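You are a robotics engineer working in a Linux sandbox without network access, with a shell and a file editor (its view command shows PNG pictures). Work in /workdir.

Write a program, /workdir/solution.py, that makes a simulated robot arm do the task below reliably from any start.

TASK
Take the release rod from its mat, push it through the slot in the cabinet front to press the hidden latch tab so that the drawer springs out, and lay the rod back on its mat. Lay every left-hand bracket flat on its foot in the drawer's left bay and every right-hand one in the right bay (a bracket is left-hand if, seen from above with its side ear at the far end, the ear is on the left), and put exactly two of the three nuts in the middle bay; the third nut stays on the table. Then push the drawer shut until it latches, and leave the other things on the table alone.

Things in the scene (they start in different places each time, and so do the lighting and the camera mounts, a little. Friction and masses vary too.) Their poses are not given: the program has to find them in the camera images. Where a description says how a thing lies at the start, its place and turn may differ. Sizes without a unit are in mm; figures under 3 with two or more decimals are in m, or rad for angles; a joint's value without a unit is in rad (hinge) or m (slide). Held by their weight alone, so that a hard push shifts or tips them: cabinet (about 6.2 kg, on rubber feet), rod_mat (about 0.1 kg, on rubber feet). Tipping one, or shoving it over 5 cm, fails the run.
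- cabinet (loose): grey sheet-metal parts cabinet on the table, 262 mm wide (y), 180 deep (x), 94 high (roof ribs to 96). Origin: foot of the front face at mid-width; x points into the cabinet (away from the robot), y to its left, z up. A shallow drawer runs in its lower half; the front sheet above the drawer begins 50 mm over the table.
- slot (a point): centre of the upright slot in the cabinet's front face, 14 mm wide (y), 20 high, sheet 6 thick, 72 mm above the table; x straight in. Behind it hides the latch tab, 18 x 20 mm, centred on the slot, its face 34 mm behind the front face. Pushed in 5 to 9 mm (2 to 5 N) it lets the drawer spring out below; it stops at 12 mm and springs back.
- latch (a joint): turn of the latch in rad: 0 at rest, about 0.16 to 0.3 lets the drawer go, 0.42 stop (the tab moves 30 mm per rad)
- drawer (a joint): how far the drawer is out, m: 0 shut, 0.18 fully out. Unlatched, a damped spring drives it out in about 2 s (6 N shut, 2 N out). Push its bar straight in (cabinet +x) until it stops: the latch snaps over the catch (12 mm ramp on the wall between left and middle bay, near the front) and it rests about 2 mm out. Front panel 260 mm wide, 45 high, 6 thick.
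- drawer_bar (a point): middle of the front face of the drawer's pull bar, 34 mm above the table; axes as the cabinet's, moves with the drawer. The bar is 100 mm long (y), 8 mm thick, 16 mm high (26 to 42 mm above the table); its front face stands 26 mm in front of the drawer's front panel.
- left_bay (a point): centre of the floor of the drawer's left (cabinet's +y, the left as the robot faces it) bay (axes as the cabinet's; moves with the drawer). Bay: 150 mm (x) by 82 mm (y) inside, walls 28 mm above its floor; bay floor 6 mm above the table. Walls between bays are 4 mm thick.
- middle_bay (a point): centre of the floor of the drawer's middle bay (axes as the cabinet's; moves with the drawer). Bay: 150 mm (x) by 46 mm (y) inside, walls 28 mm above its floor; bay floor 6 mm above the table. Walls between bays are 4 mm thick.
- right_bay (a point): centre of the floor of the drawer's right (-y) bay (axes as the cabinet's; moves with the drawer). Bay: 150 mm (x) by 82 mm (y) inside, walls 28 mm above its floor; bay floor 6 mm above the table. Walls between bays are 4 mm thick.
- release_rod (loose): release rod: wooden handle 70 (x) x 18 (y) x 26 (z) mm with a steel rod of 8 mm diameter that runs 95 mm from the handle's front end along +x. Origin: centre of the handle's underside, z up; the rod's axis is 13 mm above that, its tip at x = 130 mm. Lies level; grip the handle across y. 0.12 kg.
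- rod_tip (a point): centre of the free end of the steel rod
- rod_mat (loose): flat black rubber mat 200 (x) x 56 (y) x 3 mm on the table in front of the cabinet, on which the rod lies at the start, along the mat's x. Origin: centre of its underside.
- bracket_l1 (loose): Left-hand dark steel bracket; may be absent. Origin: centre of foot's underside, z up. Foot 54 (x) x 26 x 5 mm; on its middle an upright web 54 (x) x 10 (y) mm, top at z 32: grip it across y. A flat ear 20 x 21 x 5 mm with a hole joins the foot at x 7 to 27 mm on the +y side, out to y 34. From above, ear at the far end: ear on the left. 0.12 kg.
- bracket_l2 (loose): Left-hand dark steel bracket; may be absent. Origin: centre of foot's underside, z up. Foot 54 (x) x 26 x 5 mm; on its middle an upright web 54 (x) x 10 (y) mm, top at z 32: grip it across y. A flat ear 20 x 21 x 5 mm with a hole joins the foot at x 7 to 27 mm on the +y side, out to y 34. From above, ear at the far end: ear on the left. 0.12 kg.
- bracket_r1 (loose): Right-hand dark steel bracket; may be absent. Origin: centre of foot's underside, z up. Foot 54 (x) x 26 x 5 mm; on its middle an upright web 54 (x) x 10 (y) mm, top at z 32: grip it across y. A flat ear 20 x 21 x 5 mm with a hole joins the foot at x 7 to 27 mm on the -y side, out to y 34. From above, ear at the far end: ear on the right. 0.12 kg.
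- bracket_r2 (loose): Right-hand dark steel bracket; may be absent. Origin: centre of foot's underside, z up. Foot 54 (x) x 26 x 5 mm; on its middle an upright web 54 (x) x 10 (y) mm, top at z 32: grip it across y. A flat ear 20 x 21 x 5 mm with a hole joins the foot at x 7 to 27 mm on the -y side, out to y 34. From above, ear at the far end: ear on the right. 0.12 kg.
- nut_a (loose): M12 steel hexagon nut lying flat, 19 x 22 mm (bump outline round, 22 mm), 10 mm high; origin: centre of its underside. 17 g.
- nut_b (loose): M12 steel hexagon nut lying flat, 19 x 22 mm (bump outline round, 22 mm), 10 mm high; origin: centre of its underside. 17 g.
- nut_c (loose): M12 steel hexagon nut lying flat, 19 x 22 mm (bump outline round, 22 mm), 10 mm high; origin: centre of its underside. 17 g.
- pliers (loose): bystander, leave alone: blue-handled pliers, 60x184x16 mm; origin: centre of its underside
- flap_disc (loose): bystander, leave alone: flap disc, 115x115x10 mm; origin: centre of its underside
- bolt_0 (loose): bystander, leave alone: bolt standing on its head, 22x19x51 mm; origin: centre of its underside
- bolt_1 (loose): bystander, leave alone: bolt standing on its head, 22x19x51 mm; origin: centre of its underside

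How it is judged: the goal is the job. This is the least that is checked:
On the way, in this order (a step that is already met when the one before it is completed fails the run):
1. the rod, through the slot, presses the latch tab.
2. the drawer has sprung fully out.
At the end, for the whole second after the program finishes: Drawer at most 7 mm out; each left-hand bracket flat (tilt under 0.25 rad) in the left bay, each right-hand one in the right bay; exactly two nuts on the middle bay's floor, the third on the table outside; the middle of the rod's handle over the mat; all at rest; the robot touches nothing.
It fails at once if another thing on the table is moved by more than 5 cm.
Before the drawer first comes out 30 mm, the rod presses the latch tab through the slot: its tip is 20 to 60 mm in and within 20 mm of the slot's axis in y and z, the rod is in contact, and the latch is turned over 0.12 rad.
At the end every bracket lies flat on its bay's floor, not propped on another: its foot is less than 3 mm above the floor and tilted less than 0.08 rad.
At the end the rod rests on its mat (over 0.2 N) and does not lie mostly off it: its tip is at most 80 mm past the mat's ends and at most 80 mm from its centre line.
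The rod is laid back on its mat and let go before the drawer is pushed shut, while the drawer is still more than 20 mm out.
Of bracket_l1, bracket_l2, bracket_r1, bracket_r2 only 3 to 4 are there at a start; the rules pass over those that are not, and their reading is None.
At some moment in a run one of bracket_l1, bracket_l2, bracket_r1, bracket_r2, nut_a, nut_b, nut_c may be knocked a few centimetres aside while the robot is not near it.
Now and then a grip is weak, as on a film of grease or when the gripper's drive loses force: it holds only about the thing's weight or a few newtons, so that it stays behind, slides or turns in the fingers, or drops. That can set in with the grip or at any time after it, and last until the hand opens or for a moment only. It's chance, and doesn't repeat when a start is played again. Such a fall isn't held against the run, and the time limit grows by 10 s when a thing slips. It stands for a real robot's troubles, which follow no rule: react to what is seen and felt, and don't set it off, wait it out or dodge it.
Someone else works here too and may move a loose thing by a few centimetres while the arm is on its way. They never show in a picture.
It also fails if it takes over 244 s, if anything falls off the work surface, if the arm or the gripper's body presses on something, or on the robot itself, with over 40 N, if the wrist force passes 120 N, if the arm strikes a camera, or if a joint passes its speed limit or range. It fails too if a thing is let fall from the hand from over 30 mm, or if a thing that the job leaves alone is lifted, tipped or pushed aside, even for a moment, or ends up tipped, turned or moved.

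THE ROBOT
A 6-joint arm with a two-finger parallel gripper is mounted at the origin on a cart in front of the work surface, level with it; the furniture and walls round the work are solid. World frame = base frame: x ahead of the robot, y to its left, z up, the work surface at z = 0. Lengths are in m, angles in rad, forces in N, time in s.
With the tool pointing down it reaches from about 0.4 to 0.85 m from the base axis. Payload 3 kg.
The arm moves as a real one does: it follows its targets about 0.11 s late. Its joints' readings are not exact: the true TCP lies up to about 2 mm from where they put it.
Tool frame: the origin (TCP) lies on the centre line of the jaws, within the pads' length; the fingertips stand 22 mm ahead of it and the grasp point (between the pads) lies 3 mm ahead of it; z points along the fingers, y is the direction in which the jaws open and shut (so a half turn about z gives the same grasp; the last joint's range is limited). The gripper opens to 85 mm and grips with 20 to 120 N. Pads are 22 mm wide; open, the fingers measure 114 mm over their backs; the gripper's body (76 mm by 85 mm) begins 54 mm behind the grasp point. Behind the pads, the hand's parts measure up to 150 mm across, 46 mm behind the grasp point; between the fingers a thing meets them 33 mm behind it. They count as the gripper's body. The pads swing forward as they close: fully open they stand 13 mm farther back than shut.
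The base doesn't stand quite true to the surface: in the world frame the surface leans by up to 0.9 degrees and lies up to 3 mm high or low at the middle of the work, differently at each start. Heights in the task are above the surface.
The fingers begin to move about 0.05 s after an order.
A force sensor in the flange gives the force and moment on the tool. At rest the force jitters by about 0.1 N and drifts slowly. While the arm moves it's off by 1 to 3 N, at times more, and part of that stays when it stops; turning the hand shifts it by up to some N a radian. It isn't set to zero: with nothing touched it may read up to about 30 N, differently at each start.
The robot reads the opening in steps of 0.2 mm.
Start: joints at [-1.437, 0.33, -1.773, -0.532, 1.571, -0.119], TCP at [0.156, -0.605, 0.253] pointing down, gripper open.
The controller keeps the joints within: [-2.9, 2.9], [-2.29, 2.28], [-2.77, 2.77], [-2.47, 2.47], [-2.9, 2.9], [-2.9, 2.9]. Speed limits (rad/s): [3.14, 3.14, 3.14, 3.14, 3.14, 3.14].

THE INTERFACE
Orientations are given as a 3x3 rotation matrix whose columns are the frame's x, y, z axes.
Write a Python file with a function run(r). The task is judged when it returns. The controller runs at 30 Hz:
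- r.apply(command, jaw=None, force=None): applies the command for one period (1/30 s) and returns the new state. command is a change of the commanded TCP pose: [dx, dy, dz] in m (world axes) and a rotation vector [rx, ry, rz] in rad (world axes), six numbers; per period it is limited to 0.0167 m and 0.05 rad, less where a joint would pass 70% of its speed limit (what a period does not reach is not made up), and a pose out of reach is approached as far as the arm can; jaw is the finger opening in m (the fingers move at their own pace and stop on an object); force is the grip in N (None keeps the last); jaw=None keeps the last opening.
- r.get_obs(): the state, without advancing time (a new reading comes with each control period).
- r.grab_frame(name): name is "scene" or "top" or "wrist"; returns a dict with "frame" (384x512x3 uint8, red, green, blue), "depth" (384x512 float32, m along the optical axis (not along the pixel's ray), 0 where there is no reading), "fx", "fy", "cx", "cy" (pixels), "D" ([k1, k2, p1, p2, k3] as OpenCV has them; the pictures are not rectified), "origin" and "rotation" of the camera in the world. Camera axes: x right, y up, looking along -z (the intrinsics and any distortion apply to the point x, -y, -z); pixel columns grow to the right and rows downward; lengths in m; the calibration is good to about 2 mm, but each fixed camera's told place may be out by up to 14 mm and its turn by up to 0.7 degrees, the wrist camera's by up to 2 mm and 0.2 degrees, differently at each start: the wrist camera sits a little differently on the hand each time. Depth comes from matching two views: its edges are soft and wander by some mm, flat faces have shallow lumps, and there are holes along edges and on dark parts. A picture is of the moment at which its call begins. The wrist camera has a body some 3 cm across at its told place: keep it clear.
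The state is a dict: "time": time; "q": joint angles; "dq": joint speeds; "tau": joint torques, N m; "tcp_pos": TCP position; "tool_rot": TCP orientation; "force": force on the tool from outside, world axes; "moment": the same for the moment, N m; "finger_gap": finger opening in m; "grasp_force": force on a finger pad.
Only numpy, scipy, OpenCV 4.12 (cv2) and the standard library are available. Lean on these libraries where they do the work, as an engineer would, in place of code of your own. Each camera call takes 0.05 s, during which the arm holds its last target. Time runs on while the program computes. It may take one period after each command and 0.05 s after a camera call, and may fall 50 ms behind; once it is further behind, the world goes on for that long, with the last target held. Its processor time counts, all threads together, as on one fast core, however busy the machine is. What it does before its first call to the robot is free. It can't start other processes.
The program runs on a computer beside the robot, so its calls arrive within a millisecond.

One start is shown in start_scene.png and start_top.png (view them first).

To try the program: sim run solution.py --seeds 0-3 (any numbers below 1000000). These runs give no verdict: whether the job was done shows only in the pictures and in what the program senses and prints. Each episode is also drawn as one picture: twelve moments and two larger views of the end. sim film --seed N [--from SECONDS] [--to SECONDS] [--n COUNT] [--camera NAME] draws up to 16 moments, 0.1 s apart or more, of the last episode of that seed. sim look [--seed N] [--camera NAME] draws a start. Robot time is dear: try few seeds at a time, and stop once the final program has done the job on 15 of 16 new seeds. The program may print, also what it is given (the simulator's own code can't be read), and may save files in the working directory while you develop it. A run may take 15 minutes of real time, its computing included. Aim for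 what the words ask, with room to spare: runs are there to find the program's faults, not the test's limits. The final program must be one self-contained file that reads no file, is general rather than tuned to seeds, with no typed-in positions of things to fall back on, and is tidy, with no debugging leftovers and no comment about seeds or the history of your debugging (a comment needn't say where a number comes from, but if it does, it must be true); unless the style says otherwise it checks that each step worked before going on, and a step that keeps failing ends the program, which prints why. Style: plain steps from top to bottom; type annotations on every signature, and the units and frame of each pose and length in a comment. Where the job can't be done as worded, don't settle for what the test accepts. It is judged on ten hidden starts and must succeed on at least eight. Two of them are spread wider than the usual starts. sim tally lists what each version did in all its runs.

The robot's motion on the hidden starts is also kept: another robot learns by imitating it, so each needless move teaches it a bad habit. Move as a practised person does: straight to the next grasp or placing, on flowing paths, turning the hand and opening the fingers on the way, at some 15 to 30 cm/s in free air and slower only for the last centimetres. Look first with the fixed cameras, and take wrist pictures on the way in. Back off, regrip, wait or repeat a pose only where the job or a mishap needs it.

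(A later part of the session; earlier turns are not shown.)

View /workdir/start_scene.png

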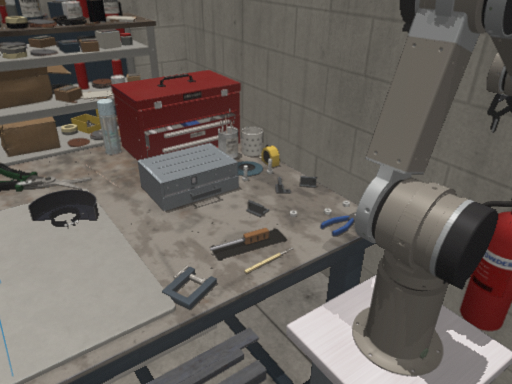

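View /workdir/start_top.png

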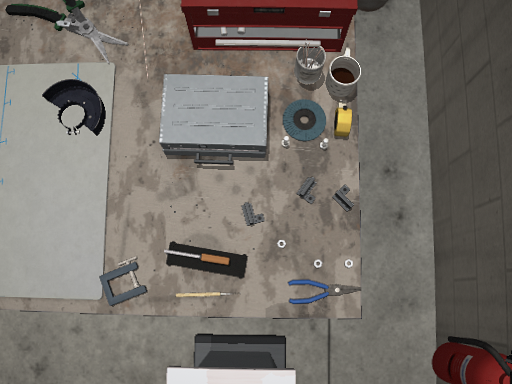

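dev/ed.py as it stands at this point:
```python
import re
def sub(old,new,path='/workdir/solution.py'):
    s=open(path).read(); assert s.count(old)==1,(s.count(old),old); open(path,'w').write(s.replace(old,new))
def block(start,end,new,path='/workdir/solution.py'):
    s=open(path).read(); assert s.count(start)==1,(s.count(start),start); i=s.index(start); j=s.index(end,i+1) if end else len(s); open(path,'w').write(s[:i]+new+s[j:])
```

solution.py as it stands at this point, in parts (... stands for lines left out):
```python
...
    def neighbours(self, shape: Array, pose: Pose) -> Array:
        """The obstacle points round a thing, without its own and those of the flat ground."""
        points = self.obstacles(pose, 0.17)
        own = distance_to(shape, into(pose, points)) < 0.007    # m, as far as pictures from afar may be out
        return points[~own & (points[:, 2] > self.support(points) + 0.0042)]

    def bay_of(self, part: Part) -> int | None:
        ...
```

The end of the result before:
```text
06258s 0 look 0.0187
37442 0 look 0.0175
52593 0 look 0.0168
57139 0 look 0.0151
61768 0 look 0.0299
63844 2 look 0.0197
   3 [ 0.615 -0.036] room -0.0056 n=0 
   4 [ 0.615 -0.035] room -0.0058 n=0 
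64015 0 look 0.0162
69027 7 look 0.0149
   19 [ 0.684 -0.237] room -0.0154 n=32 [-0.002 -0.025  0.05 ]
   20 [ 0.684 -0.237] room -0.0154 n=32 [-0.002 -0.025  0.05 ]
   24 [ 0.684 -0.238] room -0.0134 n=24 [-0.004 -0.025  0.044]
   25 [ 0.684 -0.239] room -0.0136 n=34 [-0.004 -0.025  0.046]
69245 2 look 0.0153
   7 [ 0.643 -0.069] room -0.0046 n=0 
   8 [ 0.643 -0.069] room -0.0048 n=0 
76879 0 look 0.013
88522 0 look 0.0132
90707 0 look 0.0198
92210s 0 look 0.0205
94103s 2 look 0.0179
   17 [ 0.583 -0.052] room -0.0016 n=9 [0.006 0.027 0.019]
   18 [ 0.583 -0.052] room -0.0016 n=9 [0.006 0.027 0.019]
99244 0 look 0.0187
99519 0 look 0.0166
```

```bash
cd /workdir/dev && cat > e22.py <<'E'
from ed import *
sub('''        own = distance_to(shape, into(pose, points)) < 0.007    # m, as far as pictures from afar may be out
''','''        own = distance_to(shape, into(pose, points)) < np.where(points[:, 2] > 0.015, 0.007, 0.005)     # m
''')
E
python3 e22.py; cd ..; sed -n 1,108p solution.py; sed -n '/^class Scene/,/^def hand_room/p' solution.py
```

```bash
cd /workdir; sed -n '/^def plan_grasp/,/^# -* steps/p' solution.py
```

```text
"""Open the cabinet's drawer with the release rod, stow the brackets and two nuts, shut the drawer.

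The steps are at the end of the file: run() calls them in order. The top camera gives the layout;
wrist pictures taken on the way to each grasp and placing give the exact poses.

Lengths are in m, angles in rad, forces in N, times in s. A Pose is a 4x4 matrix. Frames:
  table    the world frame, levelled onto the measured work surface (z is the height over it);
           every pose and point is in this frame unless its comment names another
  hand     at the TCP, x as the tool's, y along the jaws' travel, z from the fingers to the wrist
  cabinet  as in the task; the drawer frame is the same frame drawn out with the drawer
  rod      at the middle of the handle, on the rod's axis, x towards the tip
  part     a bracket's or nut's own frame, as in the task (a nut's x points to a corner)
A "grip" is the pose of a held thing in the hand frame.
"""
from __future__ import annotations

from collections.abc import Callable
from dataclasses import dataclass
from functools import lru_cache
from itertools import product
from typing import Any

import cv2
import numpy as np
from numpy.linalg import inv, norm
from scipy.optimize import least_squares
from scipy.spatial.transform import Rotation

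Array = np.ndarray
Pose = np.ndarray

cv2.setNumThreads(1)

# Motion
PERIOD = 1 / 30         # s
FAST = 0.27             # m/s, in free air
BRISK = 0.16            # m/s, going down towards things
SLOW = 0.10             # m/s, the last centimetres to a grasp
CREEP = 0.025           # m/s, up to a contact
TURN_RATE = 1.35        # rad/s
RAMP = 0.36             # s, to get up to speed
ROD_YAW = 2.2           # rad, the most that the hand is turned to take the rod tip first
GRIP_FORCE = 60.0       # N
BUMP = 10.0             # N, a change of force that means an unplanned contact
TRIES = 6

# Hand
FINGERTIP = 0.022       # m, hand frame: the fingertips' distance below the TCP
FINGER = 0.0145         # m, thickness of a finger
PAD = 0.011             # m, half the width of a pad
LENS = np.array([0.084, 0.013, 0.120])  # m, hand frame: the wrist camera
LEAN = -0.45            # rad, the hand's pitch with the rod, so that the camera sees the slot ahead
PITCHES = (-0.8, 0.3)   # rad, the hand's range of pitch for setting a thing down on the table
CARRY = 0.060           # m, least height of a carried thing's underside
CRUISE = 0.115          # m, least height of the empty hand's TCP between things
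HOVER = 0.075           # m, height of the TCP at the last picture before a grasp

# Things. A shape is a list of boxes: centre x y z and half sizes x y z, in m.
CABINET = np.array([[0.090, 0, 0.048, 0.090, 0.131, 0.048]])        # cabinet frame
DRAWER = np.array([[-0.003, 0, 0.0255, 0.003, 0.130, 0.0225],       # drawer frame: panel, bar, walls
                   [-0.028, 0, 0.034, 0.004, 0.050, 0.008],
                   [0.152, 0, 0.020, 0.002, 0.113, 0.014],
                   *[[0.075, y, 0.020, 0.075, 0.002, 0.014] for y in (-0.111, -0.025, 0.025, 0.111)]])
ROD = np.array([[0, 0, 0, 0.035, 0.009, 0.013],                     # rod frame: handle, steel
                [0.0825, 0, 0, 0.0475, 0.004, 0.004]])
LEFT_BRACKET = np.array([[0, 0, 0.0025, 0.027, 0.013, 0.0025],      # part frame: foot, web, ear
                         [0, 0, 0.016, 0.027, 0.005, 0.016],
                         [0.017, 0.0235, 0.0025, 0.010, 0.0105, 0.0025]])
NUT = np.array([[0, 0, 0.005, 0.0105, 0.0095, 0.005]])              # part frame
MAT = np.array([[0, 0, 0.0015, 0.100, 0.028, 0.0015]])              # the mat's own frame
WEB = 0.010             # m, thickness of a bracket's web
ROD_TIP = 0.130         # m, rod frame x
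ROD_ON_MAT = -0.030     # m, mat frame x of the handle's middle with the whole rod on the mat
SLOT_HEIGHT = 0.072     # m, cabinet frame z
TAB = 0.034             # m, cabinet frame x of the latch tab's face
BAR = -0.032            # m, drawer frame x of the bar's front face
BAR_HEIGHT = 0.034      # m, drawer frame z of the bar's middle
TRAVEL = 0.180          # m, how far the drawer comes out
AJAR = 0.012            # m; a drawer that is farther out than this is unlatched
FLOOR = 0.006           # m, drawer frame z of the bays' floor
BAY_LENGTH = 0.150      # m, from drawer frame x = 0
SIDE_BAY = 0.068        # m, drawer frame y of the left bay's centre; the right one mirrors it
BRACKET_SEATS = (0.041, 0.109, 0.034, 0.116)    # m, drawer frame x, the best first
NUT_SEATS = (0.048, 0.098, 0.034, 0.110)        # m, drawer frame x, the best first
SEAT_ROOM = {"bracket": 0.030, "nut": 0.024}    # m along the bay, needed on each side of a seat
MOST = {"bracket": 4, "nut": 3}
PLACES = {1: "in the left bay", 0: "in the middle bay", -1: "in the right bay", None: "on the table"}

# Plan-view grid over the arm's reach
CELL = 0.002                            # m
GRID_CORNER = np.array([0.24, -0.46])   # m, table frame x and y
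GRID_SHAPE = (340, 460)


class Failure(Exception):
    """The job can't go on."""


class Mishap(Exception):
    """A step went wrong in a way that another try may mend."""


# ---------------------------------------------------------------- geometry

def frame(x: float = 0, y: float = 0, z: float = 0, yaw: float = 0, pitch: float = 0, roll: float = 0) -> Pose:
    """The pose at x, y, z (m), turned about z, then y, then x (rad)."""
    pose = np.eye(4)
    pose[:3, :3] = Rotation.from_euler("ZYX", [yaw, pitch, roll]).as_matrix()
class Scene:
    """What is known about the table, kept up to date from the wrist pictures."""

    def __init__(self, arm: Arm, top_table: Pose, cabinet: Pose, rod: Pose, mat: Pose) -> None:
        self.arm = arm
        self.top_table = top_table      # the table frame in the world frame, as the top camera has it
        self.cabinet = cabinet          # table frame, as are the rod and the mat
        self.out = 0.002                # m, how far the drawer is out
        self.rod = rod
        self.mat = mat
        self.void = np.empty((0, 3))    # m, points beyond the table's edge
        self.parts: list[Part] = []
        self.lost: list[Part] = []      # dropped or gone from their places, with their last known poses
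        self.bracket_count = 0          # how many there are at least
        self.heights = np.full(GRID_SHAPE, np.nan, np.float32)      # m; NaN where not seen yet
        self.surface = np.empty((0, 3))                             # m, world frame: points of the table

    @property
    def drawer(self) -> Pose:
        return self.cabinet @ frame(x=-self.out)

    def look(self) -> View:
        """Take a wrist picture and update the table frame, the cabinet, the parts and the heights."""
        arm = self.arm
        arm.state = arm.robot.get_obs()
        view = View(arm.robot.grab_frame("wrist"), arm.table, arm.hand)
        view.drop_fingers(arm.held_width)
        ground = view.where(view.valid, 97)
        ground[:, 2] -= self.support(ground)
        learning = len(self.surface) < 1200
        plane, surface = fit_plane(ground, (0.015, 0.005, 0.002) if learning else (0.0025, 0.0015))
        if learning and len(surface):
            self.surface = np.r_[self.surface, out_of(arm.table, thinned(surface, 400))]
            arm.set_table(plane_frame(fit_plane(self.surface, (0.05,))[0]))
        view.level(plane)
        self.track_cabinet(view)
        self.track_parts(view)
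        if not arm.held_width:
            self.track_heights(view)
        return view

    def track_heights(self, view: View) -> None:
        """Take off the height map what the camera now sees through, and enter what it sees."""
        old = cell_points(between(self.heights, 0.008, 0.060), self.heights)     # m
        if len(old):
            self.heights[cells(old[view.heights_at(old) < old[:, 2] - 0.006])] = np.nan
        tops = view.where(view.crisp & (view.z > -0.008), 2)
        self.heights[cells(tops)] = tops[:, 2]

    def track_cabinet(self, view: View) -> None:
        """The drawer's panel, bar and walls give the turn and the sideways place, the front sheet the rest."""
        points = view.where(view.crisp & between(view.z, 0.016, 0.090), 3)
        local = into(self.cabinet, points)      # m, cabinet frame, as are the sheet and the panel
        x, y, z = np.ascontiguousarray(local.T)
        in_line = np.abs(y) < 0.125
        sheet = broad_face(local[in_line & (z > 0.056) & (np.abs(x) < 0.05)], 250)
        panel = broad_face(local[in_line & between(z, 0.043, 0.0495) & between(x, -TRAVEL - 0.06, 0.045)], 70)
        face = self.cabinet if sheet is None else self.cabinet @ sheet
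        drawer = face @ frame(x=-self.out) if panel is None else self.cabinet @ panel @ frame(x=0.003)

        x, y, z = np.ascontiguousarray(into(drawer, points).T)      # m, drawer frame
        bar = y[between(x, BAR - 0.004, BAR + 0.012) & between(z, 0.034, 0.045) & (np.abs(y) < 0.11)]
        ends = np.percentile(bar, [0.5, 99.5]) if len(bar) > 100 else np.zeros(2)
        if 0.092 < np.ptp(ends) < 0.106:
            drawer = drawer @ frame(y=ends.mean())
        showing = max(-into(face, drawer[:3, 3])[0] - 0.005, 0.002)     # m, the drawer's length outside the cabinet
        near = between(x, BAR - 0.01, showing) & (np.abs(y) < 0.14) & (z < 0.05)
        if near.sum() > 1000 and np.ptp(np.percentile(y[near], [2, 98])) > 0.12:
            free, best = [1, 3] if panel is None else [0, 1, 3], 0.35
            shifts = (0, -0.015, 0.015, -0.03, 0.03)    # m, drawer frame y; the cabinet may have been moved
            for guess in [drawer @ frame(y=shift) for shift in shifts]:
                pose, share = fit_shape(DRAWER, points[near], guess, free, (0.010, 0.003))
                if share > best:
                    drawer, best = pose, share
                if best > 0.55:
                    break

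        if apart(drawer, self.drawer) > 0.006:      # what stands in the drawer goes with it
            for part in self.parts:
                if self.bay_of(part) is not None and part.pose[2, 3] > FLOOR / 2:
                    part.pose[:] = drawer @ inv(self.drawer) @ part.pose
        out = into(drawer, face[:3, 3])[0]
        at_an_end = abs(out - self.out) < 0.045 and not AJAR < self.out < TRAVEL - 0.005
        if panel is not None and (sheet is not None or not at_an_end):      # else the cabinet has gone with it
            self.out = float(np.clip(out, 0, TRAVEL + 0.002))
        self.cabinet = drawer @ frame(x=self.out)

    def support(self, points: Array) -> Array:
        """Height (m) of what lies under points: the drawer's floor or the table."""
        x, y, _ = into(self.drawer, points).T       # m, drawer frame
        return np.where(between(x, 0, BAY_LENGTH) & (np.abs(y) < 0.113), FLOOR, 0.0)

    def furniture(self, points: Array) -> Array:
        """Which points belong to the cabinet or to the drawer's panel, bar and walls."""
        x, y, z = np.ascontiguousarray(into(self.drawer, points).T)     # m, drawer frame
        y = np.abs(y)
        walls = ((np.abs(y - 0.025) < 0.004) | (y > 0.107) | (x > BAY_LENGTH - 0.002)) & (z < 0.036)
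        catch = (np.abs(y - 0.025) < 0.006) & between(x, 0.015, 0.042) & (z < 0.048)
        return (between(x, self.out - 0.003, self.out + 0.19) & (y < 0.136)
                | between(x, -0.009, 0.002) & (y < 0.133) & (z < 0.050)
                | between(x, BAR - 0.003, 0) & (y < 0.053) & (z < 0.044)
                | between(x, 0, BAY_LENGTH + 0.007) & (y < 0.116) & (walls | catch))

    def track_parts(self, view: View) -> None:
        """Match the brackets and nuts in a picture to the known ones, and notice those that have gone."""
        chosen = np.flatnonzero(view.valid & ~view.wooden & between(view.z, 0.0072, 0.045))
        chosen = chosen[~self.furniture(view.points.take(chosen, axis=0))]
        points = view.points.take(chosen, axis=0)
        points[:, 2] -= self.support(points)
        found = find_brackets(view, points[view.crisp[chosen]], self.support) + find_nuts(view, points, self.support)
        found = [part for part in found if in_work_area(part.pose)]
        core = np.array(list(product((-0.008, 0, 0.008), (-0.004, 0, 0.004), [0.008])))     # m, part frame

        def has_left(part: Part) -> bool:
            solid = out_of(part.pose, core)
            return (view.heights_at(solid) < solid[:, 2] - 0.004).sum() > 7

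        def has_arrived(part: Part) -> bool:
            return (self.heights[cells(out_of(part.pose, core))] < part.pose[2, 3] + 0.004).sum() > 7

        def is_askew(bracket: Part) -> bool:
            top = out_of(bracket.pose, np.linspace([-0.021, 0, 0.032], [0.021, 0, 0.032], 9))
            return between(np.abs(view.heights_at(top) - top[:, 2]), 0.003, 0.012).sum() > 4

        unmatched = list(self.parts)
        for new in sorted(found, key=lambda new: min((apart(new.pose, old.pose) for old in self.parts), default=0)):
            lost = [old for old in self.lost if old.kind == new.kind and old.side * new.side >= 0]
            same = [old for old in unmatched if old.kind == new.kind and (
                apart(old.pose, new.pose) < 0.018 or apart(old.pose, new.pose) < 0.08 and old.side * new.side >= 0
                and (has_left(old) or has_arrived(new) and not lost))]
            old = min(same or lost, key=lambda old: apart(old.pose, new.pose), default=new)
            if same:
                unmatched.remove(old)
            else:
                self.parts.append(old)
                self.lost = [part for part in self.lost if part is not old]
            facing = old.pose[:3, 0] @ new.pose[:3, 0]
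            if new.side or not old.side:
                old.pose, old.side, old.seen, old.ear_known = new.pose, new.side, True, new.side != 0
            elif old.upright or not same:   # the ear is hidden, so its end is known only if the bracket hasn't moved
                old.ear_known &= bool(same) and apart(old.pose, new.pose) < 0.008 and abs(facing) > 0.9
                old.pose, old.seen = new.pose @ frame(yaw=np.pi * (facing < 0)), True
        for part in unmatched:
            if has_left(part):
                self.lose(part)
            elif part.kind == "bracket" and part.upright and is_askew(part):
                part.seen = False

    def add_hints(self, hints: list[Part]) -> None:
        """Take on those of the top camera's finds on the table that aren't known yet and may be real."""
        for hint in hints:
            on_mat = distance_to(MAT, into(self.mat, hint.pose[None, :3, 3]))[0] < 0.005
            on_drawer = distance_to(DRAWER, into(self.drawer, at_height(hint.pose, 0.030)[None, :3, 3]))[0] < 0.015
            known = any(apart(hint.pose, part.pose) < 0.02 for part in self.parts)
            complete = len(self.every(hint.kind)) >= MOST[hint.kind]
            if not (on_mat or on_drawer or known or complete) and self.bay_of(hint) is None:
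                self.parts.append(hint)

    def lose(self, part: Part) -> None:
        """The part isn't where it was thought to be. A spare nut or a false hint needn't be looked for."""
        if part in self.parts:
            self.parts.remove(part)
        if part.kind == "nut":
            needed = self.bay_of(part) is not None or len(self.every("nut")) < 2
        else:
            needed = part.side != 0 or len(self.every("bracket")) < self.bracket_count
        if needed and part not in self.lost:
            self.lost.append(part)

    def strays(self, view: View, sought: Part) -> list[Array]:
        """Bracket-sized heaps of points that belong to nothing known, or to the part that is sought."""
        known = [part for part in self.parts
                 if part is not sought and part.upright and (part.ear_known or part.certain)]
        points = view.where(view.crisp & ~view.wooden & between(view.z, 0.004, 0.095))
        points = points[~self.furniture(points) & (points[:, 2] > self.support(points) + 0.003)]
        for shape, pose in [(ROD, self.rod), *((part.shape, part.pose) for part in known)]:
            points = points[distance_to(shape, into(pose, points)) > 0.004]
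        heaps = []
        for group in sorted(clusters(points, 150), key=len, reverse=True):
            middle = np.median(group, axis=0)
            is_new = all(norm(middle - np.median(heap, axis=0)) > 0.03 for heap in heaps)   # m
            if is_new and oblong(group)[1] < 0.10 and group[:, 2].max() > 0.018:            # m
                heaps.append(points[norm(points[:, :2] - middle[:2], axis=1) < 0.042])
        return heaps

    def track_fallen(self, view: View, part: Part) -> bool:
        """Find a bracket in any attitude: where it was last seen, or among the strays."""
        heaps = sorted(self.strays(view, part), key=lambda heap: norm(heap.mean(0)[:2] - part.pose[:2, 3]))[:2]
        # An attitude is a pitch and a left-hand bracket's roll, in rad.
        attitudes = ((0, 0), (0, 0.7), (0, -0.7), (0, 1.3), (0, -1.6), (0, -2.4), (1.57, 0), (-1.57, 0))
        for heap, side in product(heaps, [part.side] if part.side else [1, -1]):
            shape = Part("bracket", part.pose, side).shape
            pose = fit_bracket(view, shape, heap, [part.pose]) if part in self.parts and part.certain else None
            if pose is None:
                centre = frame(z=-0.006) @ oblong(heap)[0]
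                guesses = [centre @ frame(yaw=k * np.pi / 2, pitch=pitch, roll=side * roll) @ frame(z=-0.014)
                           for k in range(4) for pitch, roll in attitudes]
                pose = fit_bracket(view, shape, heap, guesses)
            if pose is not None:
                part.pose, part.side, part.seen, part.ear_known = pose, side, True, True
                self.lost = [other for other in self.lost if other is not part]
                if part not in self.parts:
                    self.parts.append(part)
                return True
        return False

    def track_rod(self, view: View) -> bool:
        """Find the rod where it lies."""
        for guess in spot_rod(view) or [self.rod]:
            pose = fit_rod(view, guess)
            if pose is not None:
                self.rod = pose
                return True
        return False

    def track_mat(self, view: View) -> None:
        """Shift the mat by as little as explains the dark patch that is seen of it."""
        brightness = view.hsv[..., 2].ravel()
        dark = brightness < 0.5 * np.percentile(brightness[::97], 75)
        points = view.where(dark & between(view.z, 0.0018, 0.005), 2)
        groups = clusters(points[distance_to(MAT, into(self.mat, points)) < 0.06], 250)
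        if not groups:
            return
        pose, length, width = oblong(np.concatenate(groups))
        if 0.11 < length < 0.22 and 0.05 < width < 0.075:
            pose = frame(*pose[:2, 3], 0, yaw_of(self.mat) + wrap(yaw_of(pose) - yaw_of(self.mat), np.pi))
            slack = max(MAT[0, 3] - length / 2, 0)
            self.mat = pose @ frame(x=np.clip(into(pose, self.mat[:3, 3])[0], -slack, slack))

    def forget(self, shape: Array, pose: Pose) -> None:
        """Take a lifted thing off the height map."""
        points = cell_points(self.heights > 0.002, self.heights)
        own = points[distance_to(shape, into(pose, points)) < 0.005]
        self.heights[cells(own)] = self.support(own)

    def obstacles(self, near: Pose, radius: float) -> Array:
        """Points on top of whatever stands within `radius` (m) of a pose."""
        solid = cv2.medianBlur(np.nan_to_num(self.heights), 3)
        points = np.r_[cell_points(solid > 0.002, solid), out_of(self.cabinet, ROOF), out_of(self.drawer, DRAWER_RIM)]
        return points[norm(points[:, :2] - near[:2, 3], axis=1) < radius]

    def neighbours(self, shape: Array, pose: Pose) -> Array:
        """The obstacle points round a thing, without its own and those of the flat ground."""
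        points = self.obstacles(pose, 0.17)
        own = distance_to(shape, into(pose, points)) < np.where(points[:, 2] > 0.015, 0.007, 0.005)     # m
        return points[~own & (points[:, 2] > self.support(points) + 0.0042)]

    def bay_of(self, part: Part) -> int | None:
        """1, 0 or -1 for the left, middle or right bay; None outside the drawer."""
        x, y, _ = into(self.drawer, part.pose[:3, 3])   # m, drawer frame
        if not (0 < x < BAY_LENGTH and abs(y) < 0.113):
            return None
        return int(np.sign(y)) if abs(y) > 0.025 else 0

    def every(self, kind: str) -> list[Part]:
        return [part for part in self.parts if part.kind == kind]

    def stowed(self, part: Part) -> bool:
        """Whether the part stands flat in the bay that is meant for it."""
        flat = part.upright and part.pose[2, 3] < FLOOR + 0.003
        return flat and self.bay_of(part) == part.side and (part.side != 0 or part.kind == "nut")

    def seat_room(self, bay: int, seat: float) -> float:
        """Distance (m) along a bay from a seat (m, drawer frame x) to the nearest part in that bay."""
        spans = [into(self.drawer, out_of(part.pose, corners(part.shape)))[:, 0]
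                 for part in self.parts if self.bay_of(part) == bay]
        return min((max(x.min() - seat, seat - x.max()) for x in spans), default=1.0)

    def rod_on_mat(self, overhang: float) -> bool:
        """Whether the rod lies along the mat, its handle on it and its tip at most `overhang` (m) past the end."""
        x, y, z, yaw, _, _ = numbers(inv(self.mat) @ self.rod)      # m and rad, mat frame
        aligned = abs(y) < 0.022 and z < 0.021 and abs(wrap(yaw, np.pi)) < 0.3
        return aligned and -0.07 < x * np.cos(yaw) < ROD_ON_MAT + overhang


# ---------------------------------------------------------------- planning grasps and places

@dataclass
class Grasp:
    hand: Pose          # table frame
    opening: float      # m, on the way in
    width: float        # m, of the thing between the pads
    room: float = 1.0   # m, from the hand to the nearest other thing


def hand_room(hand: Pose, opening: float, obstacles: Array) -> float:
```

```text
def plan_grasp(scene: Scene, part: Part, in_sight: bool) -> Grasp:
    """The grasp from above, with room round it, that turns the hand least on the way there and on to the bay.

    An upright bracket is taken in another way only if it is in sight and is seen to be hemmed in.
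    """
    if not part.upright:
        return plan_awkward_grasp(scene, part)
    obstacles = scene.neighbours(part.shape, part.pose)
    ahead = yaw_of(scene.cabinet)
    # A way to grasp is: shift along the hand's x, the fingertips' height over the underside, opening (all m), cost.
    if part.kind == "nut":
        width, turns, ends = 0.019, np.arange(6) * np.pi / 3, (ahead - np.pi / 2, ahead + np.pi / 2)
        ways = [(0.0, 0.0035, 0.036, 0.0)]
        ways += [(shift, 0.0035, 0.028, 0.4 + 80 * abs(shift)) for shift in (0, -0.005, 0.005)]
    else:
        width, turns, ends = WEB, (0, np.pi), (ahead,)
        ways = [(0.0, 0.012, 0.030, 0.0)]
        ways += [(shift, 0.017, 0.020, 0.4 + 60 * abs(shift)) for shift in (0, -0.008, 0.008, -0.016, 0.016)]
    options = []
    for yaw in (wrap(yaw_of(part.pose) + turn) for turn in turns):
        twist = max(abs(last_joint(frame(*part.pose[:3, 3], yaw))), abs(yaw))
        turning = abs(yaw - yaw_of(scene.arm.goal)) + 1.2 * min(abs(yaw - end) for end in ends)
        turning += 12 * max(twist - 2.4, 0)
        for shift, tip_height, opening, cost in ways if twist < 2.8 else []:
            hand = frame(*part.pose[:3, 3], yaw) @ frame(x=shift, z=tip_height + FINGERTIP)
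            room = hand_room(hand, opening, obstacles)
            tightness = 600 * max(0.006 - room, 0) + 100 * (room < 0)
            options.append((turning + cost + tightness, Grasp(hand, opening, width, room)))
            if room > 0.006:
                break
    grasp = min(options, key=lambda option: option[0])[1]
    if grasp.room < 0 and part.kind == "bracket" and in_sight:
        return max(grasp, plan_awkward_grasp(scene, part), key=lambda grasp: grasp.room)
    return grasp


def plan_awkward_grasp(scene: Scene, part: Part) -> Grasp:
    """For a fallen or hemmed-in bracket: a hold with room, best one in which pitching the hand stands it up."""
    obstacles = scene.neighbours(part.shape, part.pose)
    options = [(np.inf, Grasp(frame(*part.pose[:2, 3], HOVER), 0.030, WEB, -1.0))]
    # A hold is: the part's axis along the jaws, its width (m), a point between the pads (m, part frame), cost.
    holds = [*((1, WEB, (x, 0, 0.020), 20 * abs(x)) for x in (0, -0.012, 0.012)),       # across the web
             (0, 0.054, (0, 0, 0.010), 0.6), (0, 0.054, (0, 0, 0.018), 0.6),            # end to end
             (0, 0.020, (0.017, part.side * 0.026, 0.0025), 0.7),                       # across the ear
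             (1, 0.026, (-0.014, 0, 0.0025), 2.0),                                      # across the foot
             (2, 0.005, (0.017, part.side * 0.026, 0.0025), 4.5),                       # on the ear's faces
             (2, 0.032, (-0.010, 0, 0.016), 5.0)]                                       # from foot to web
    for (axis, width, point, cost), sign, pitch in product(holds, (1, -1), (0, 0.3, -0.3, 0.65, -0.65)):
        jaws = sign * part.pose[:3, axis]
        if abs(jaws[2]) > 0.72:
            continue
        hand = frame(*out_of(part.pose, np.array(point, float)), np.arctan2(-jaws[0], jaws[1]), 0, np.arcsin(jaws[2]))
        hand = hand @ frame(pitch=pitch) @ frame(z=FINGERTIP - 0.006)
        tips = out_of(hand, fingertips(width + 0.012))
        back_off = max((scene.support(tips) + 0.003 - tips[:, 2]).max(), 0) / hand[2, 2]
        hand = hand @ frame(z=back_off)
        pads = product((-PAD, 0, PAD), (-width / 2 - 0.005, width / 2 + 0.005), np.linspace(-FINGERTIP, 0.015, 6))
        pads = into(part.pose, out_of(hand, np.array(list(pads))))      # m, part frame
        if back_off > 0.008 or not within_reach(hand) or distance_to(part.shape, pads).min() < 0.001:
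            continue
        to_stand = pitch_to_stand(inv(hand) @ part.pose)
        cost += 3 * abs(to_stand - np.clip(to_stand, *PITCHES)) + 0.5 * abs(to_stand) + 0.6 * abs(pitch) + 40 * back_off
        cost += 0.1 * abs(yaw_of(hand) - yaw_of(scene.arm.goal))
        for opening, extra in ((width + 0.017, 0.0), (width + 0.009, 0.2)):
            room = hand_room(hand, opening, obstacles)
            tightness = extra + 300 * max(0.005 - room, 0) + 100 * (room < 0)
            options.append((cost + tightness, Grasp(hand, opening, width, room)))
    return min(options, key=lambda option: option[0])[1]


def plan_rod_grasp(scene: Scene, lean: float) -> Grasp:
    """Across the handle, near the rod's centre of mass, with as much of a pitch `lean` as the arm allows."""
    obstacles = scene.neighbours(ROD, scene.rod)
    yaw = yaw_of(scene.rod) if abs(yaw_of(scene.rod)) < ROD_YAW else wrap(yaw_of(scene.rod) + np.pi)
    options = []
    for rod_x, opening in product((0.015, 0.0, 0.025, -0.015), (0.042, 0.032, 0.025)):    # m, rod frame; m
        x, y, z = out_of(scene.rod, np.array([rod_x, 0, 0]))
        lowest = max(z - 0.009, scene.support(np.array([x, y, z])) + 0.004)     # m, the pads' lowest corner
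        hands = [frame(x, y, lowest - PAD * np.sin(pitch) + FINGERTIP * np.cos(pitch), yaw, pitch)
                 for pitch in np.linspace(lean, 0, 5)]
        hand = next((hand for hand in hands if within_reach(hand) and within_reach(at_height(hand, CRUISE))), hands[-1])
        options.append(Grasp(hand, opening, 0.021, hand_room(hand, opening, obstacles)))
        if options[-1].room > 0.004:
            break
    return max(options, key=lambda grasp: grasp.room)


def blocks_drawer(scene: Scene, part: Part, margin: float) -> bool:
    """Whether the drawer would come within `margin` (m) of the part, or of the fingers that take it."""
    outline = corners(part.shape)
    if part.kind == "bracket":
        outline = np.r_[outline, fingertips(0.030)]
        if not part.ear_known:
            outline = np.r_[outline, list(product((-0.027, 0.027), (-0.034, 0.034), [0]))]
    x, y, _ = into(scene.cabinet, out_of(part.pose, outline)).T     # m, cabinet frame
    by_panel = between(x, -TRAVEL - 0.006 - margin, 0) & (np.abs(y) < 0.130 + margin)
    by_bar = between(x, -TRAVEL + BAR - margin, 0) & (np.abs(y) < 0.050 + margin)
    return scene.bay_of(part) is None and bool((by_panel | by_bar).any())


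def hand_over(place: Pose, part: Part, grip: Pose, pitches: tuple[float, float]) -> Pose:
    """The hand pose that rests a held part on a place, as upright as a pitch in the range (rad) makes it.

    A place is a level pose on the ground under the part, with the yaw that the hand is to have.
    """
    hand = frame(pitch=np.clip(pitch_to_stand(grip), *pitches))
    x, y, _ = out_of(hand @ grip, np.array([0, 0, 0.010]))
    lowest = min(out_of(hand @ grip, corners(part.shape))[:, 2].min(), out_of(hand, fingertips(0))[:, 2].min() - 0.002)
    return place @ frame(-x, -y, 0.0005 - lowest) @ hand


def onto_table(scene: Scene, part: Part, grip: Pose) -> Pose:
    """The hand pose that stands the held part on bare table near by, off the drawer's way."""
    taken = cv2.medianBlur((~(np.abs(scene.heights) < 0.0028)).astype(np.uint8), 3)
    taken |= cv2.dilate((cv2.medianBlur(np.nan_to_num(scene.heights), 3) > 0.055).astype(np.uint8), square(25))
    for other in scene.parts:
        taken |= cv2.dilate(footprint(out_of(other.pose, top_faces(other.shape, 0.004))), square(3))
    # Kept clear, in m: the drawer's way, the cabinet's surroundings, the mat's surroundings.
    for pose, back, front, half in ((scene.cabinet, BAR - TRAVEL, 0, 0.135), (scene.cabinet, -0.04, 0.22, 0.17),
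                                    (scene.mat, -0.12, 0.10, 0.045)):
        outline = out_of(pose, np.array([[back, -half, 0], [back, half, 0], [front, half, 0], [front, -half, 0]]))
        cv2.fillConvexPoly(taken, np.stack(cells(outline)[::-1], 1), 1)
    room = cv2.distanceTransform(1 - taken, cv2.DIST_L2, 5) * CELL
    spots = thinned(cell_points(room > 0.02, np.zeros(GRID_SHAPE)), 1500)
    here, width, options = scene.arm.goal, scene.arm.held_width, []
    for yaw in (yaw_of(here), *np.radians([-120, -90, -60, -30, 0, 30, 60, 90, 120])):
        hand = hand_over(frame(yaw=yaw), part, grip, PITCHES)
        outline = np.r_[out_of(hand @ grip, corners(part.shape)), out_of(hand, fingertips(width + 0.025))]
        least = room[cells(spots[:, None] + outline)].min(1, initial=1.0)
        way = norm(spots[:, :2] - here[:2, 3], axis=1) + 0.05 * abs(yaw - yaw_of(here))
        costs = way + 20 * np.maximum(0.022 - least, 0)
        options += [(costs[k], spots[k], hand) for k in np.argsort(costs)[:60] if least[k] > 0.006]
    obstacles = scene.obstacles(here, 0.5)
    for _, spot, hand in sorted(options, key=lambda option: option[0]):
        hand = frame(*spot) @ hand
        reachable = within_reach(hand) and within_reach(at_height(hand, CRUISE))
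        if reachable and hand_room(hand, width + 0.012, obstacles) > 0.005:     # m
            return hand
    raise Failure(f"there is no bare spot on the table for the {part.kind} in the hand")


def into_bay(scene: Scene, part: Part, grip: Pose) -> Pose:
    """The hand pose that seats the held part in its bay; if the one in it leaves no room, on the table for now."""
    seats = NUT_SEATS if part.kind == "nut" else BRACKET_SEATS
    x = max(seats, key=lambda seat: min(scene.seat_room(part.side, seat), 0.034))   # m, drawer frame, as is the place
    if scene.seat_room(part.side, x) < SEAT_ROOM[part.kind]:
        return onto_table(scene, part, grip)
    if part.kind == "nut":      # the jaws work along the narrow bay
        place = frame(x, 0, FLOOR, np.copysign(np.pi / 2, yaw_of(scene.arm.goal) - yaw_of(scene.cabinet)))
    else:                       # the web stands 6 mm off the bay's middle, away from the ear
        place = frame(x, part.side * (SIDE_BAY - np.copysign(0.006, grip[1, 1])), FLOOR)
    return hand_over(scene.drawer @ place, part, grip, (-0.2, 0.2))


def pushing_hand(scene: Scene, out: float) -> Pose:
    """The hand pose with the shut fingers against the bar of a drawer that is `out` (m) out."""
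    return scene.cabinet @ frame(BAR - out, 0, BAR_HEIGHT, pitch=-0.08) @ frame(-PAD, 0, FINGERTIP)


def next_part(scene: Scene) -> Part | None:
    """The part to move next: what lies wrong in the drawer, else nuts before brackets.

    Those near the table's edge go first, so that the spare nut is one that lies safely; then near before far.
    """
    waiting = [part for part in scene.parts if not scene.stowed(part)]
    astray = [part for part in waiting if scene.bay_of(part) is not None or not part.upright]
    for side in {part.side for part in waiting if part.side and scene.bay_of(part) is None}:
        if max(scene.seat_room(side, seat) for seat in BRACKET_SEATS) < SEAT_ROOM["bracket"] + 0.002:
            astray += [part for part in scene.parts if scene.bay_of(part) == side]      # it leaves no seat free
    if sum(scene.stowed(nut) for nut in scene.every("nut")) >= 2:
        waiting = [part for part in waiting if part.kind == "bracket"]

    def effort(part: Part) -> float:
        grasp = plan_grasp(scene, part, in_sight=False)
        way = apart(part.pose, scene.arm.goal) + 0.08 * abs(yaw_of(grasp.hand) - yaw_of(scene.arm.goal))
        trouble = 100 * max(0.004 - grasp.room, 0) + (not within_reach(grasp.hand))
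        only_a_hint = not part.seen and not part.tries
        to_edge = norm(scene.void[:, :2] - part.pose[:2, 3], axis=1).min(initial=0.10)      # m, up to 0.1
        return way + trouble + 5 * to_edge + 1.2 * only_a_hint + 0.6 * (part.kind == "bracket")

    return min(astray or waiting, key=effort, default=None)


# ---------------------------------------------------------------- moves

def cross(scene: Scene, goal: Pose, hang: float, least: float, jaw: float | None = None) -> None:
    """Rise, then head for the point above a goal, with the corner rounded.

    `hang` (m) is how far the fingers or their load reach below the TCP, `least` (m) the TCP's
    least height on the way, `jaw` (m) the opening to take on the way.
    """
    arm = scene.arm
    way = goal[:2, 3] - arm.goal[:2, 3]
    tops = scene.obstacles(goal, norm(way) + 0.05)
    share = np.clip((tops[:, :2] - arm.goal[:2, 3]) @ way / max(way @ way, 1e-9), 0, 1)
    under = norm(tops[:, :2] - arm.goal[:2, 3] - share[:, None] * way, axis=1) < 0.05
    height = max(least, tops[under, 2].max(initial=0) + 0.010 + hang)
    if arm.goal[2, 3] < height - 0.01:
        arm.move(at_height(arm.goal, height))
        arm.run(lead=0.3)
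    if jaw is not None:
        arm.jaw = jaw
    arm.move(at_height(goal, height))


def take(scene: Scene, plan: Callable[[View | None], Grasp | None]) -> Grasp:
    """Go to a grasp, planning it anew from each picture on the way in, and close the fingers.

    `plan` returns None for a picture that doesn't show the thing.
    """
    arm = scene.arm

    def hover(grasp: Grasp) -> Pose:
        return grasp.hand @ frame(z=max(HOVER - grasp.hand[2, 3], 0.035))

    grasp = plan(None)
    cross(scene, hover(grasp), FINGERTIP, max(CRUISE, hover(grasp)[2, 3]), grasp.opening)
    arm.run(lead=0.25)
    for picture in range(5):
        seen = plan(scene.look())
        if seen is None and picture > 1:
            raise Mishap("the wrist camera doesn't show it")
        grasp, before = seen or plan(None), grasp
        arm.jaw = grasp.opening
        shift, turn = apart(grasp.hand, before.hand), abs(yaw_of(grasp.hand) - yaw_of(before.hand))
        if seen and picture and shift < 0.005 and turn < 0.2:
            break
        far = shift > 0.012 or turn > 0.3
        arm.move(hover(grasp) if grasp.room > 0 else at_height(hover(grasp), arm.goal[2, 3]), FAST if far else BRISK)
        if not arm.run(lead=0.1 if far else 0.2, limit=BUMP + 8 * turn):
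            raise Mishap("the hand bumped into something")
    else:
        raise Mishap("it doesn't stay in one place")
    if grasp.room < 0:
        raise Mishap("there is no room for the fingers")
    arm.move(grasp.hand, SLOW if grasp.room > 0.005 else SLOW / 2)
    if not arm.run(limit=BUMP):
        raise Mishap("the fingers bumped into something")
    arm.close()
    gap = arm.gap
    if abs(gap - grasp.width) > 0.004 + 0.15 * grasp.width:
        arm.open(max(grasp.opening, gap + 0.006))
        raise Mishap(f"the fingers closed to {gap * 1000:.0f} mm")
    arm.held_width = min(gap, grasp.width)
    return grasp


def set_down(scene: Scene, aim: Callable[[int], Pose]) -> bool:
    """Lower the load to the hand pose that `aim` takes from a picture, and let go.

    If it touches well short of that, draw back until the load no longer hides the place, and aim
    again; `aim` is told how often that has happened. Returns whether it got all the way down.
    """
    arm = scene.arm
    for attempt in range(3):
        arm.run(lead=0.25 if attempt == 0 else 0.0)
        hand = aim(attempt)
        if apart(hand, arm.goal) > 0.008 or np.abs(numbers(hand) - numbers(arm.goal))[3:].max() > 0.1:  # m, rad
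            cross(scene, hand, hand[2, 3], arm.goal[2, 3])
            arm.run(lead=0.15)
        above = at_height(hand, arm.goal[2, 3])
        arm.move(at_height(hand, hand[2, 3] + 0.012), BRISK)
        if arm.run(lead=0.2, limit=BUMP):
            arm.move(hand, 0.045)
            arm.run(limit=0.7 * BUMP)
        arm.wait(0.07)
        down = arm.hand[2, 3] - hand[2, 3] < 0.008      # m
        if down or attempt == 2:
            break
        print("the load touched too early; looking again")
        drawn_back = above @ frame(x=-0.085)    # m
        cross(scene, drawn_back if within_reach(drawn_back) else above, hand[2, 3], above[2, 3] + 0.01)
    arm.open(arm.gap + 0.011)
    return down


def look_from_above(scene: Scene, place: Pose, height: float) -> View:
    """After a mishap: see a place from a TCP height (m), ahead of the open fingers."""
    arm = scene.arm
    hand = frame(*place[:2, 3], 0, np.clip(yaw_of(arm.goal), -1.8, 1.8)) @ frame(x=-0.025)
    distance = norm(hand[:2, 3])
    hand[:2, 3] *= np.clip(distance, 0.42, 0.80) / distance     # m, within easy reach
    cross(scene, hand, FINGERTIP, height, 0.045)
    arm.run(lead=0.05)
    return scene.look()


def search(scene: Scene, place: Pose, found_in: Callable[[View], bool]) -> bool:
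    """Look at a place and then round it until a picture shows what is sought."""
    for x, y, height in ((0, 0, CRUISE), (0, 0, 0.18), (0.05, 0.07, 0.18), (0.05, -0.07, 0.18),     # m
                         (-0.08, -0.07, 0.18), (-0.08, 0.07, 0.18)):
        if found_in(look_from_above(scene, frame(x, y) @ place, height)):
            return True
    return False


def find_lost_parts(scene: Scene) -> None:
    """Find again the parts that have been dropped or have gone from their places."""
    for part in list(scene.lost):
        def found_in(view: View) -> bool:
            return part in scene.parts and part.certain or part.kind == "bracket" and scene.track_fallen(view, part)

        if part in scene.lost and not search(scene, part.pose, found_in):
            if len(scene.every("bracket")) < scene.bracket_count or len(scene.every("nut")) < 2:
                raise Failure(f"a {part.kind} can't be found again")
            print(f"a {part.kind} wasn't found again; going on with the parts that are in sight")
        scene.lost = [other for other in scene.lost if other is not part]


def seen_grip(view: View, part: Part, grip: Pose) -> Pose:
    """The grip on a bracket as a picture shows it, in case it has slid or turned between the pads."""
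    points = into(view.hand, view.where(view.crisp & (view.z > 0.050), 3))      # m, hand frame
    points = points[(np.abs(points[:, 0]) < 0.05) & (np.abs(points[:, 1]) < 0.038) & (points[:, 2] > -0.07)]
    for pitch in (0, 0.4, -0.4, 0.8, -0.8):
        turned = frame(z=-0.010, pitch=pitch) @ frame(z=0.010) @ grip
        pose, share = fit_shape(part.shape, points, turned, [0, 1, 2, 4], (0.012, 0.003))
        if share > 0.8:
            return frame(y=-pose[1, 3]) @ pose
    return grip


def move_part(scene: Scene, part: Part, hand_for: Callable[[Scene, Part, Pose], Pose]) -> None:
    """Pick up a part and set it down where `hand_for` says; one that is held awkwardly goes on the table."""
    arm = scene.arm

    def plan(view: View | None) -> Grasp | None:
        nonlocal known, pictures
        if view is not None:
            if part not in scene.parts:
                raise Mishap("it isn't where it was")
            pictures += 1
            if part.side and part.pose is known and (pictures > 1 or not part.upright):
                scene.track_fallen(view, part)
            if part.pose is known or not part.certain:
                return None
        known = part.pose
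        return plan_grasp(scene, part, in_sight=pictures > 0 and part.certain)

    if part.tries == TRIES:
        raise Failure(f"a {part.kind} isn't in its place after {TRIES} tries")
    part.tries += 1
    known, pictures = part.pose, 0      # each sighting gives the part a new pose
    try:
        grasp = take(scene, plan)
    except Mishap:
        scene.lose(part)
        raise
    grip = inv(grasp.hand) @ part.pose
    grip[[0, 2], 3] = (inv(arm.hand) @ part.pose)[[0, 2], 3]
    scene.parts.remove(part)
    scene.forget(part.shape, part.pose)
    by_web = grasp.width == WEB
    if part.kind == "bracket" and not (by_web and abs(pitch_to_stand(grip)) < 0.45):
        hand_for = onto_table

    def aim(early_touches: int) -> Pose:
        nonlocal grip
        view = scene.look()
        if by_web:
            grip = seen_grip(view, part, grip)
        tilt = abs(pitch_to_stand(grip))
        if hand_for is into_bay and tilt < 0.5 and early_touches < 2:
            return into_bay(scene, part, grip)
        return onto_table(scene, part, grip) if early_touches or by_web and tilt > 0.1 else hand

    try:
        hand = hand_for(scene, part, grip)
        hang = max(-out_of(at_height(pose, 0) @ grip, corners(part.shape))[:, 2].min() for pose in (arm.goal, hand))
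        cross(scene, hand, hang, CARRY + hang)
        if hand_for is into_bay and any(scene.bay_of(other) == part.side for other in scene.parts):
            arm.run(lead=0.45)
            scene.look()    # before the load hides the bay: what is in it may have been knocked along
        down = set_down(scene, aim)
    except Mishap:
        part.pose = frame(*arm.slipped_at[:2, 3])
        scene.lost.append(part)
        raise
    part.pose, part.seen = arm.hand @ grip, False
    if down and part.pose[2, 2] > 0.995:
        part.pose = frame(*part.pose[:2, 3], scene.support(part.pose[:3, 3]), yaw_of(part.pose))
        scene.parts.append(part)
    else:
        scene.lost.append(part)


def clear_the_way(scene: Scene) -> None:
    """Move aside any part that lies where the drawer runs."""
    for _ in range(2 * TRIES):
        find_lost_parts(scene)
        blockers = [part for part in scene.parts if blocks_drawer(scene, part, 0.007)]
        if not blockers:
            return
        part = min(blockers, key=lambda part: apart(part.pose, scene.arm.goal))
        try:
            move_part(scene, part, onto_table)
            print(f"moved a {part.kind} out of the drawer's way")
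        except Mishap as mishap:
            print(f"moving a {part.kind} aside: {mishap}")
    raise Failure("a part can't be moved out of the drawer's way")


def take_rod(scene: Scene, lean: float) -> Pose:
    """Grasp the rod with the hand pitched by up to `lean`; returns the grip."""
    def plan(view: View | None) -> Grasp | None:
        if view is not None:
            scene.track_mat(view)
        return plan_rod_grasp(scene, lean) if view is None or scene.track_rod(view) else None

    take(scene, plan)
    scene.forget(ROD, scene.rod)
    if scene.mat[:3, 0] @ scene.arm.hand[:3, 0] < 0:    # the mat is alike both ways round; its x is to be the hand's
        scene.mat = scene.mat @ frame(yaw=np.pi)
    rod = inv(scene.arm.hand) @ scene.rod       # hand frame; the pads centre it in y
    return along(rod[:3, 3] * [1, 0, 1], rod[:3, 0] * [1, 0, 1])


def look_at_rod(scene: Scene, grip: Pose) -> tuple[View, Pose]:
    """Take a picture with the rod in the hand; also returns the grip as it shows it."""
    view = scene.look()
    seen = fit_rod(view, view.hand @ grip)
    if seen is None:
        return view, grip
    rod = inv(view.hand) @ seen     # hand frame
    return view, along(rod[:3, 3], rod[:3, 0])


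def press_latch(scene: Scene, grip: Pose) -> Pose:
    """Carry the rod to the slot, press the tab and draw back; returns the grip.

    Gives up early if the rod slips, or if a part has come to lie in the drawer's way.
    """
    arm = scene.arm
    taken = grip

    def hand_for(depth: float, rise: float = 0.0) -> Pose:
        """The hand pose with the rod's tip `depth` behind the slot's mouth and `rise` over its axis, m."""
        return slot @ frame(x=depth - ROD_TIP, z=rise) @ inv(grip)

    def must_give_up() -> bool:
        x, _, z, _, pitch, _ = numbers(inv(taken) @ grip)       # m and rad, rod frame as it was taken
        if abs(x) > 0.006 or abs(z) > 0.006 or abs(pitch) > 0.10 or arm.state["grasp_force"] < GRIP_FORCE / 4:
            print("the grip on the rod has given way")
            return True
        return any(blocks_drawer(scene, part, -0.008) for part in scene.parts)

    arm.move(at_height(arm.goal, arm.goal[2, 3] + 0.05), 0.2)
    arm.run(lead=0.35)
    for attempt in range(4):
        slot = scene.cabinet @ frame(y=-0.008 * attempt, z=SLOT_HEIGHT)     # until it is seen: the cabinet's middle
        x, y, z, yaw, _, _ = numbers(hand_for(-0.030, 0.060))
        arm.move(frame(x, y, z, yaw, LEAN - 0.05))
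        arm.run(lead=0.18 if attempt == 0 else 0.0)
        view, grip = look_at_rod(scene, grip)
        slot, cabinet = find_slot(view, scene.cabinet), scene.cabinet
        if scene.out > AJAR or must_give_up():
            break
        if slot is None:
            continue
        arm.move(hand_for(-0.010), BRISK)
        arm.run(lead=0.1)
        view, grip = look_at_rod(scene, grip)
        closer = find_slot(view, scene.cabinet)
        if must_give_up():
            break
        if closer is not None:
            slot = closer
        elif apart(cabinet, scene.cabinet) > 0.004:
            continue
        arm.move(hand_for(-0.007), SLOW)
        arm.run(lead=0.12 if apart(arm.goal, view.hand) < 0.012 else 0.0)
        unloaded = arm.state["force"]
        arm.move(hand_for(TAB - 0.002), 0.07)
        if arm.run(lead=0.18, limit=8.0, unloaded=unloaded):
            arm.move(hand_for(TAB + 0.011 + 0.002 * attempt), CREEP)
            arm.run(limit=12.0, unloaded=unloaded)
            arm.wait(0.13)
        arm.move(hand_for(-0.020), SLOW)
        arm.run(lead=0.2)
        view, grip = look_at_rod(scene, grip)
        if scene.out > AJAR or must_give_up():
            break
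        print("the drawer hasn't moved; pressing again")
    return grip


def lay_rod(scene: Scene, grip: Pose) -> None:
    """Lay the held rod along the middle of its mat."""
    arm = scene.arm

    def hand_for() -> Pose:
        """The hand pose with the rod resting on the mat, as level as the hand can hold it."""
        flip = 1 if grip[0, 0] > 0 else -1
        hand = frame(pitch=np.clip(pitch_to_stand(grip), *PITCHES))
        shape = ROD if arm.held_width < 0.02 else ROD[:, [0, 2, 1, 3, 5, 4]]
        lowest = min(out_of(hand @ grip, corners(shape))[:, 2].min(), out_of(hand, fingertips(0))[:, 2].min() - 0.002)
        x, y, _ = (hand @ grip)[:3, 3]
        hand = scene.mat @ frame(flip * ROD_ON_MAT - x, -y, 2 * MAT[0, 5] + 0.001 - lowest) @ hand
        to_bar = BAR - TRAVEL - into(scene.cabinet, hand[:3, 3])[0]     # m; the fingers keep clear of the bar
        hand[:3, 3] -= np.clip(0.040 - to_bar, 0, 0.014) * scene.cabinet[:3, 0]
        return hand

    def aim(_: int) -> Pose:
        nonlocal grip
        view, grip = look_at_rod(scene, grip)
        scene.track_mat(view)
        return hand_for()

    x, y, _ = into(scene.cabinet, out_of(arm.goal @ grip, np.array([ROD_TIP, 0, 0])))     # m, cabinet frame: the tip
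    if x > -0.010 and abs(y) < 0.13:
        arm.move(arm.goal @ grip @ frame(x=-x - 0.015) @ inv(grip), SLOW)
        arm.run(lead=0.15)
    if out_of(arm.goal @ grip, corners(ROD))[:, 2].min() < 0.052:
        hang = -out_of(at_height(arm.goal, 0) @ grip, corners(ROD))[:, 2].min()
        cross(scene, hand_for(), hang, CARRY + hang)
    else:
        arm.move(at_height(hand_for(), 0.105))
    down = set_down(scene, aim)
    scene.rod = arm.hand @ grip
    if not down or abs(scene.rod[2, 0]) > 0.1:
        raise Mishap("it didn't come down flat")


# ---------------------------------------------------------------- steps
```

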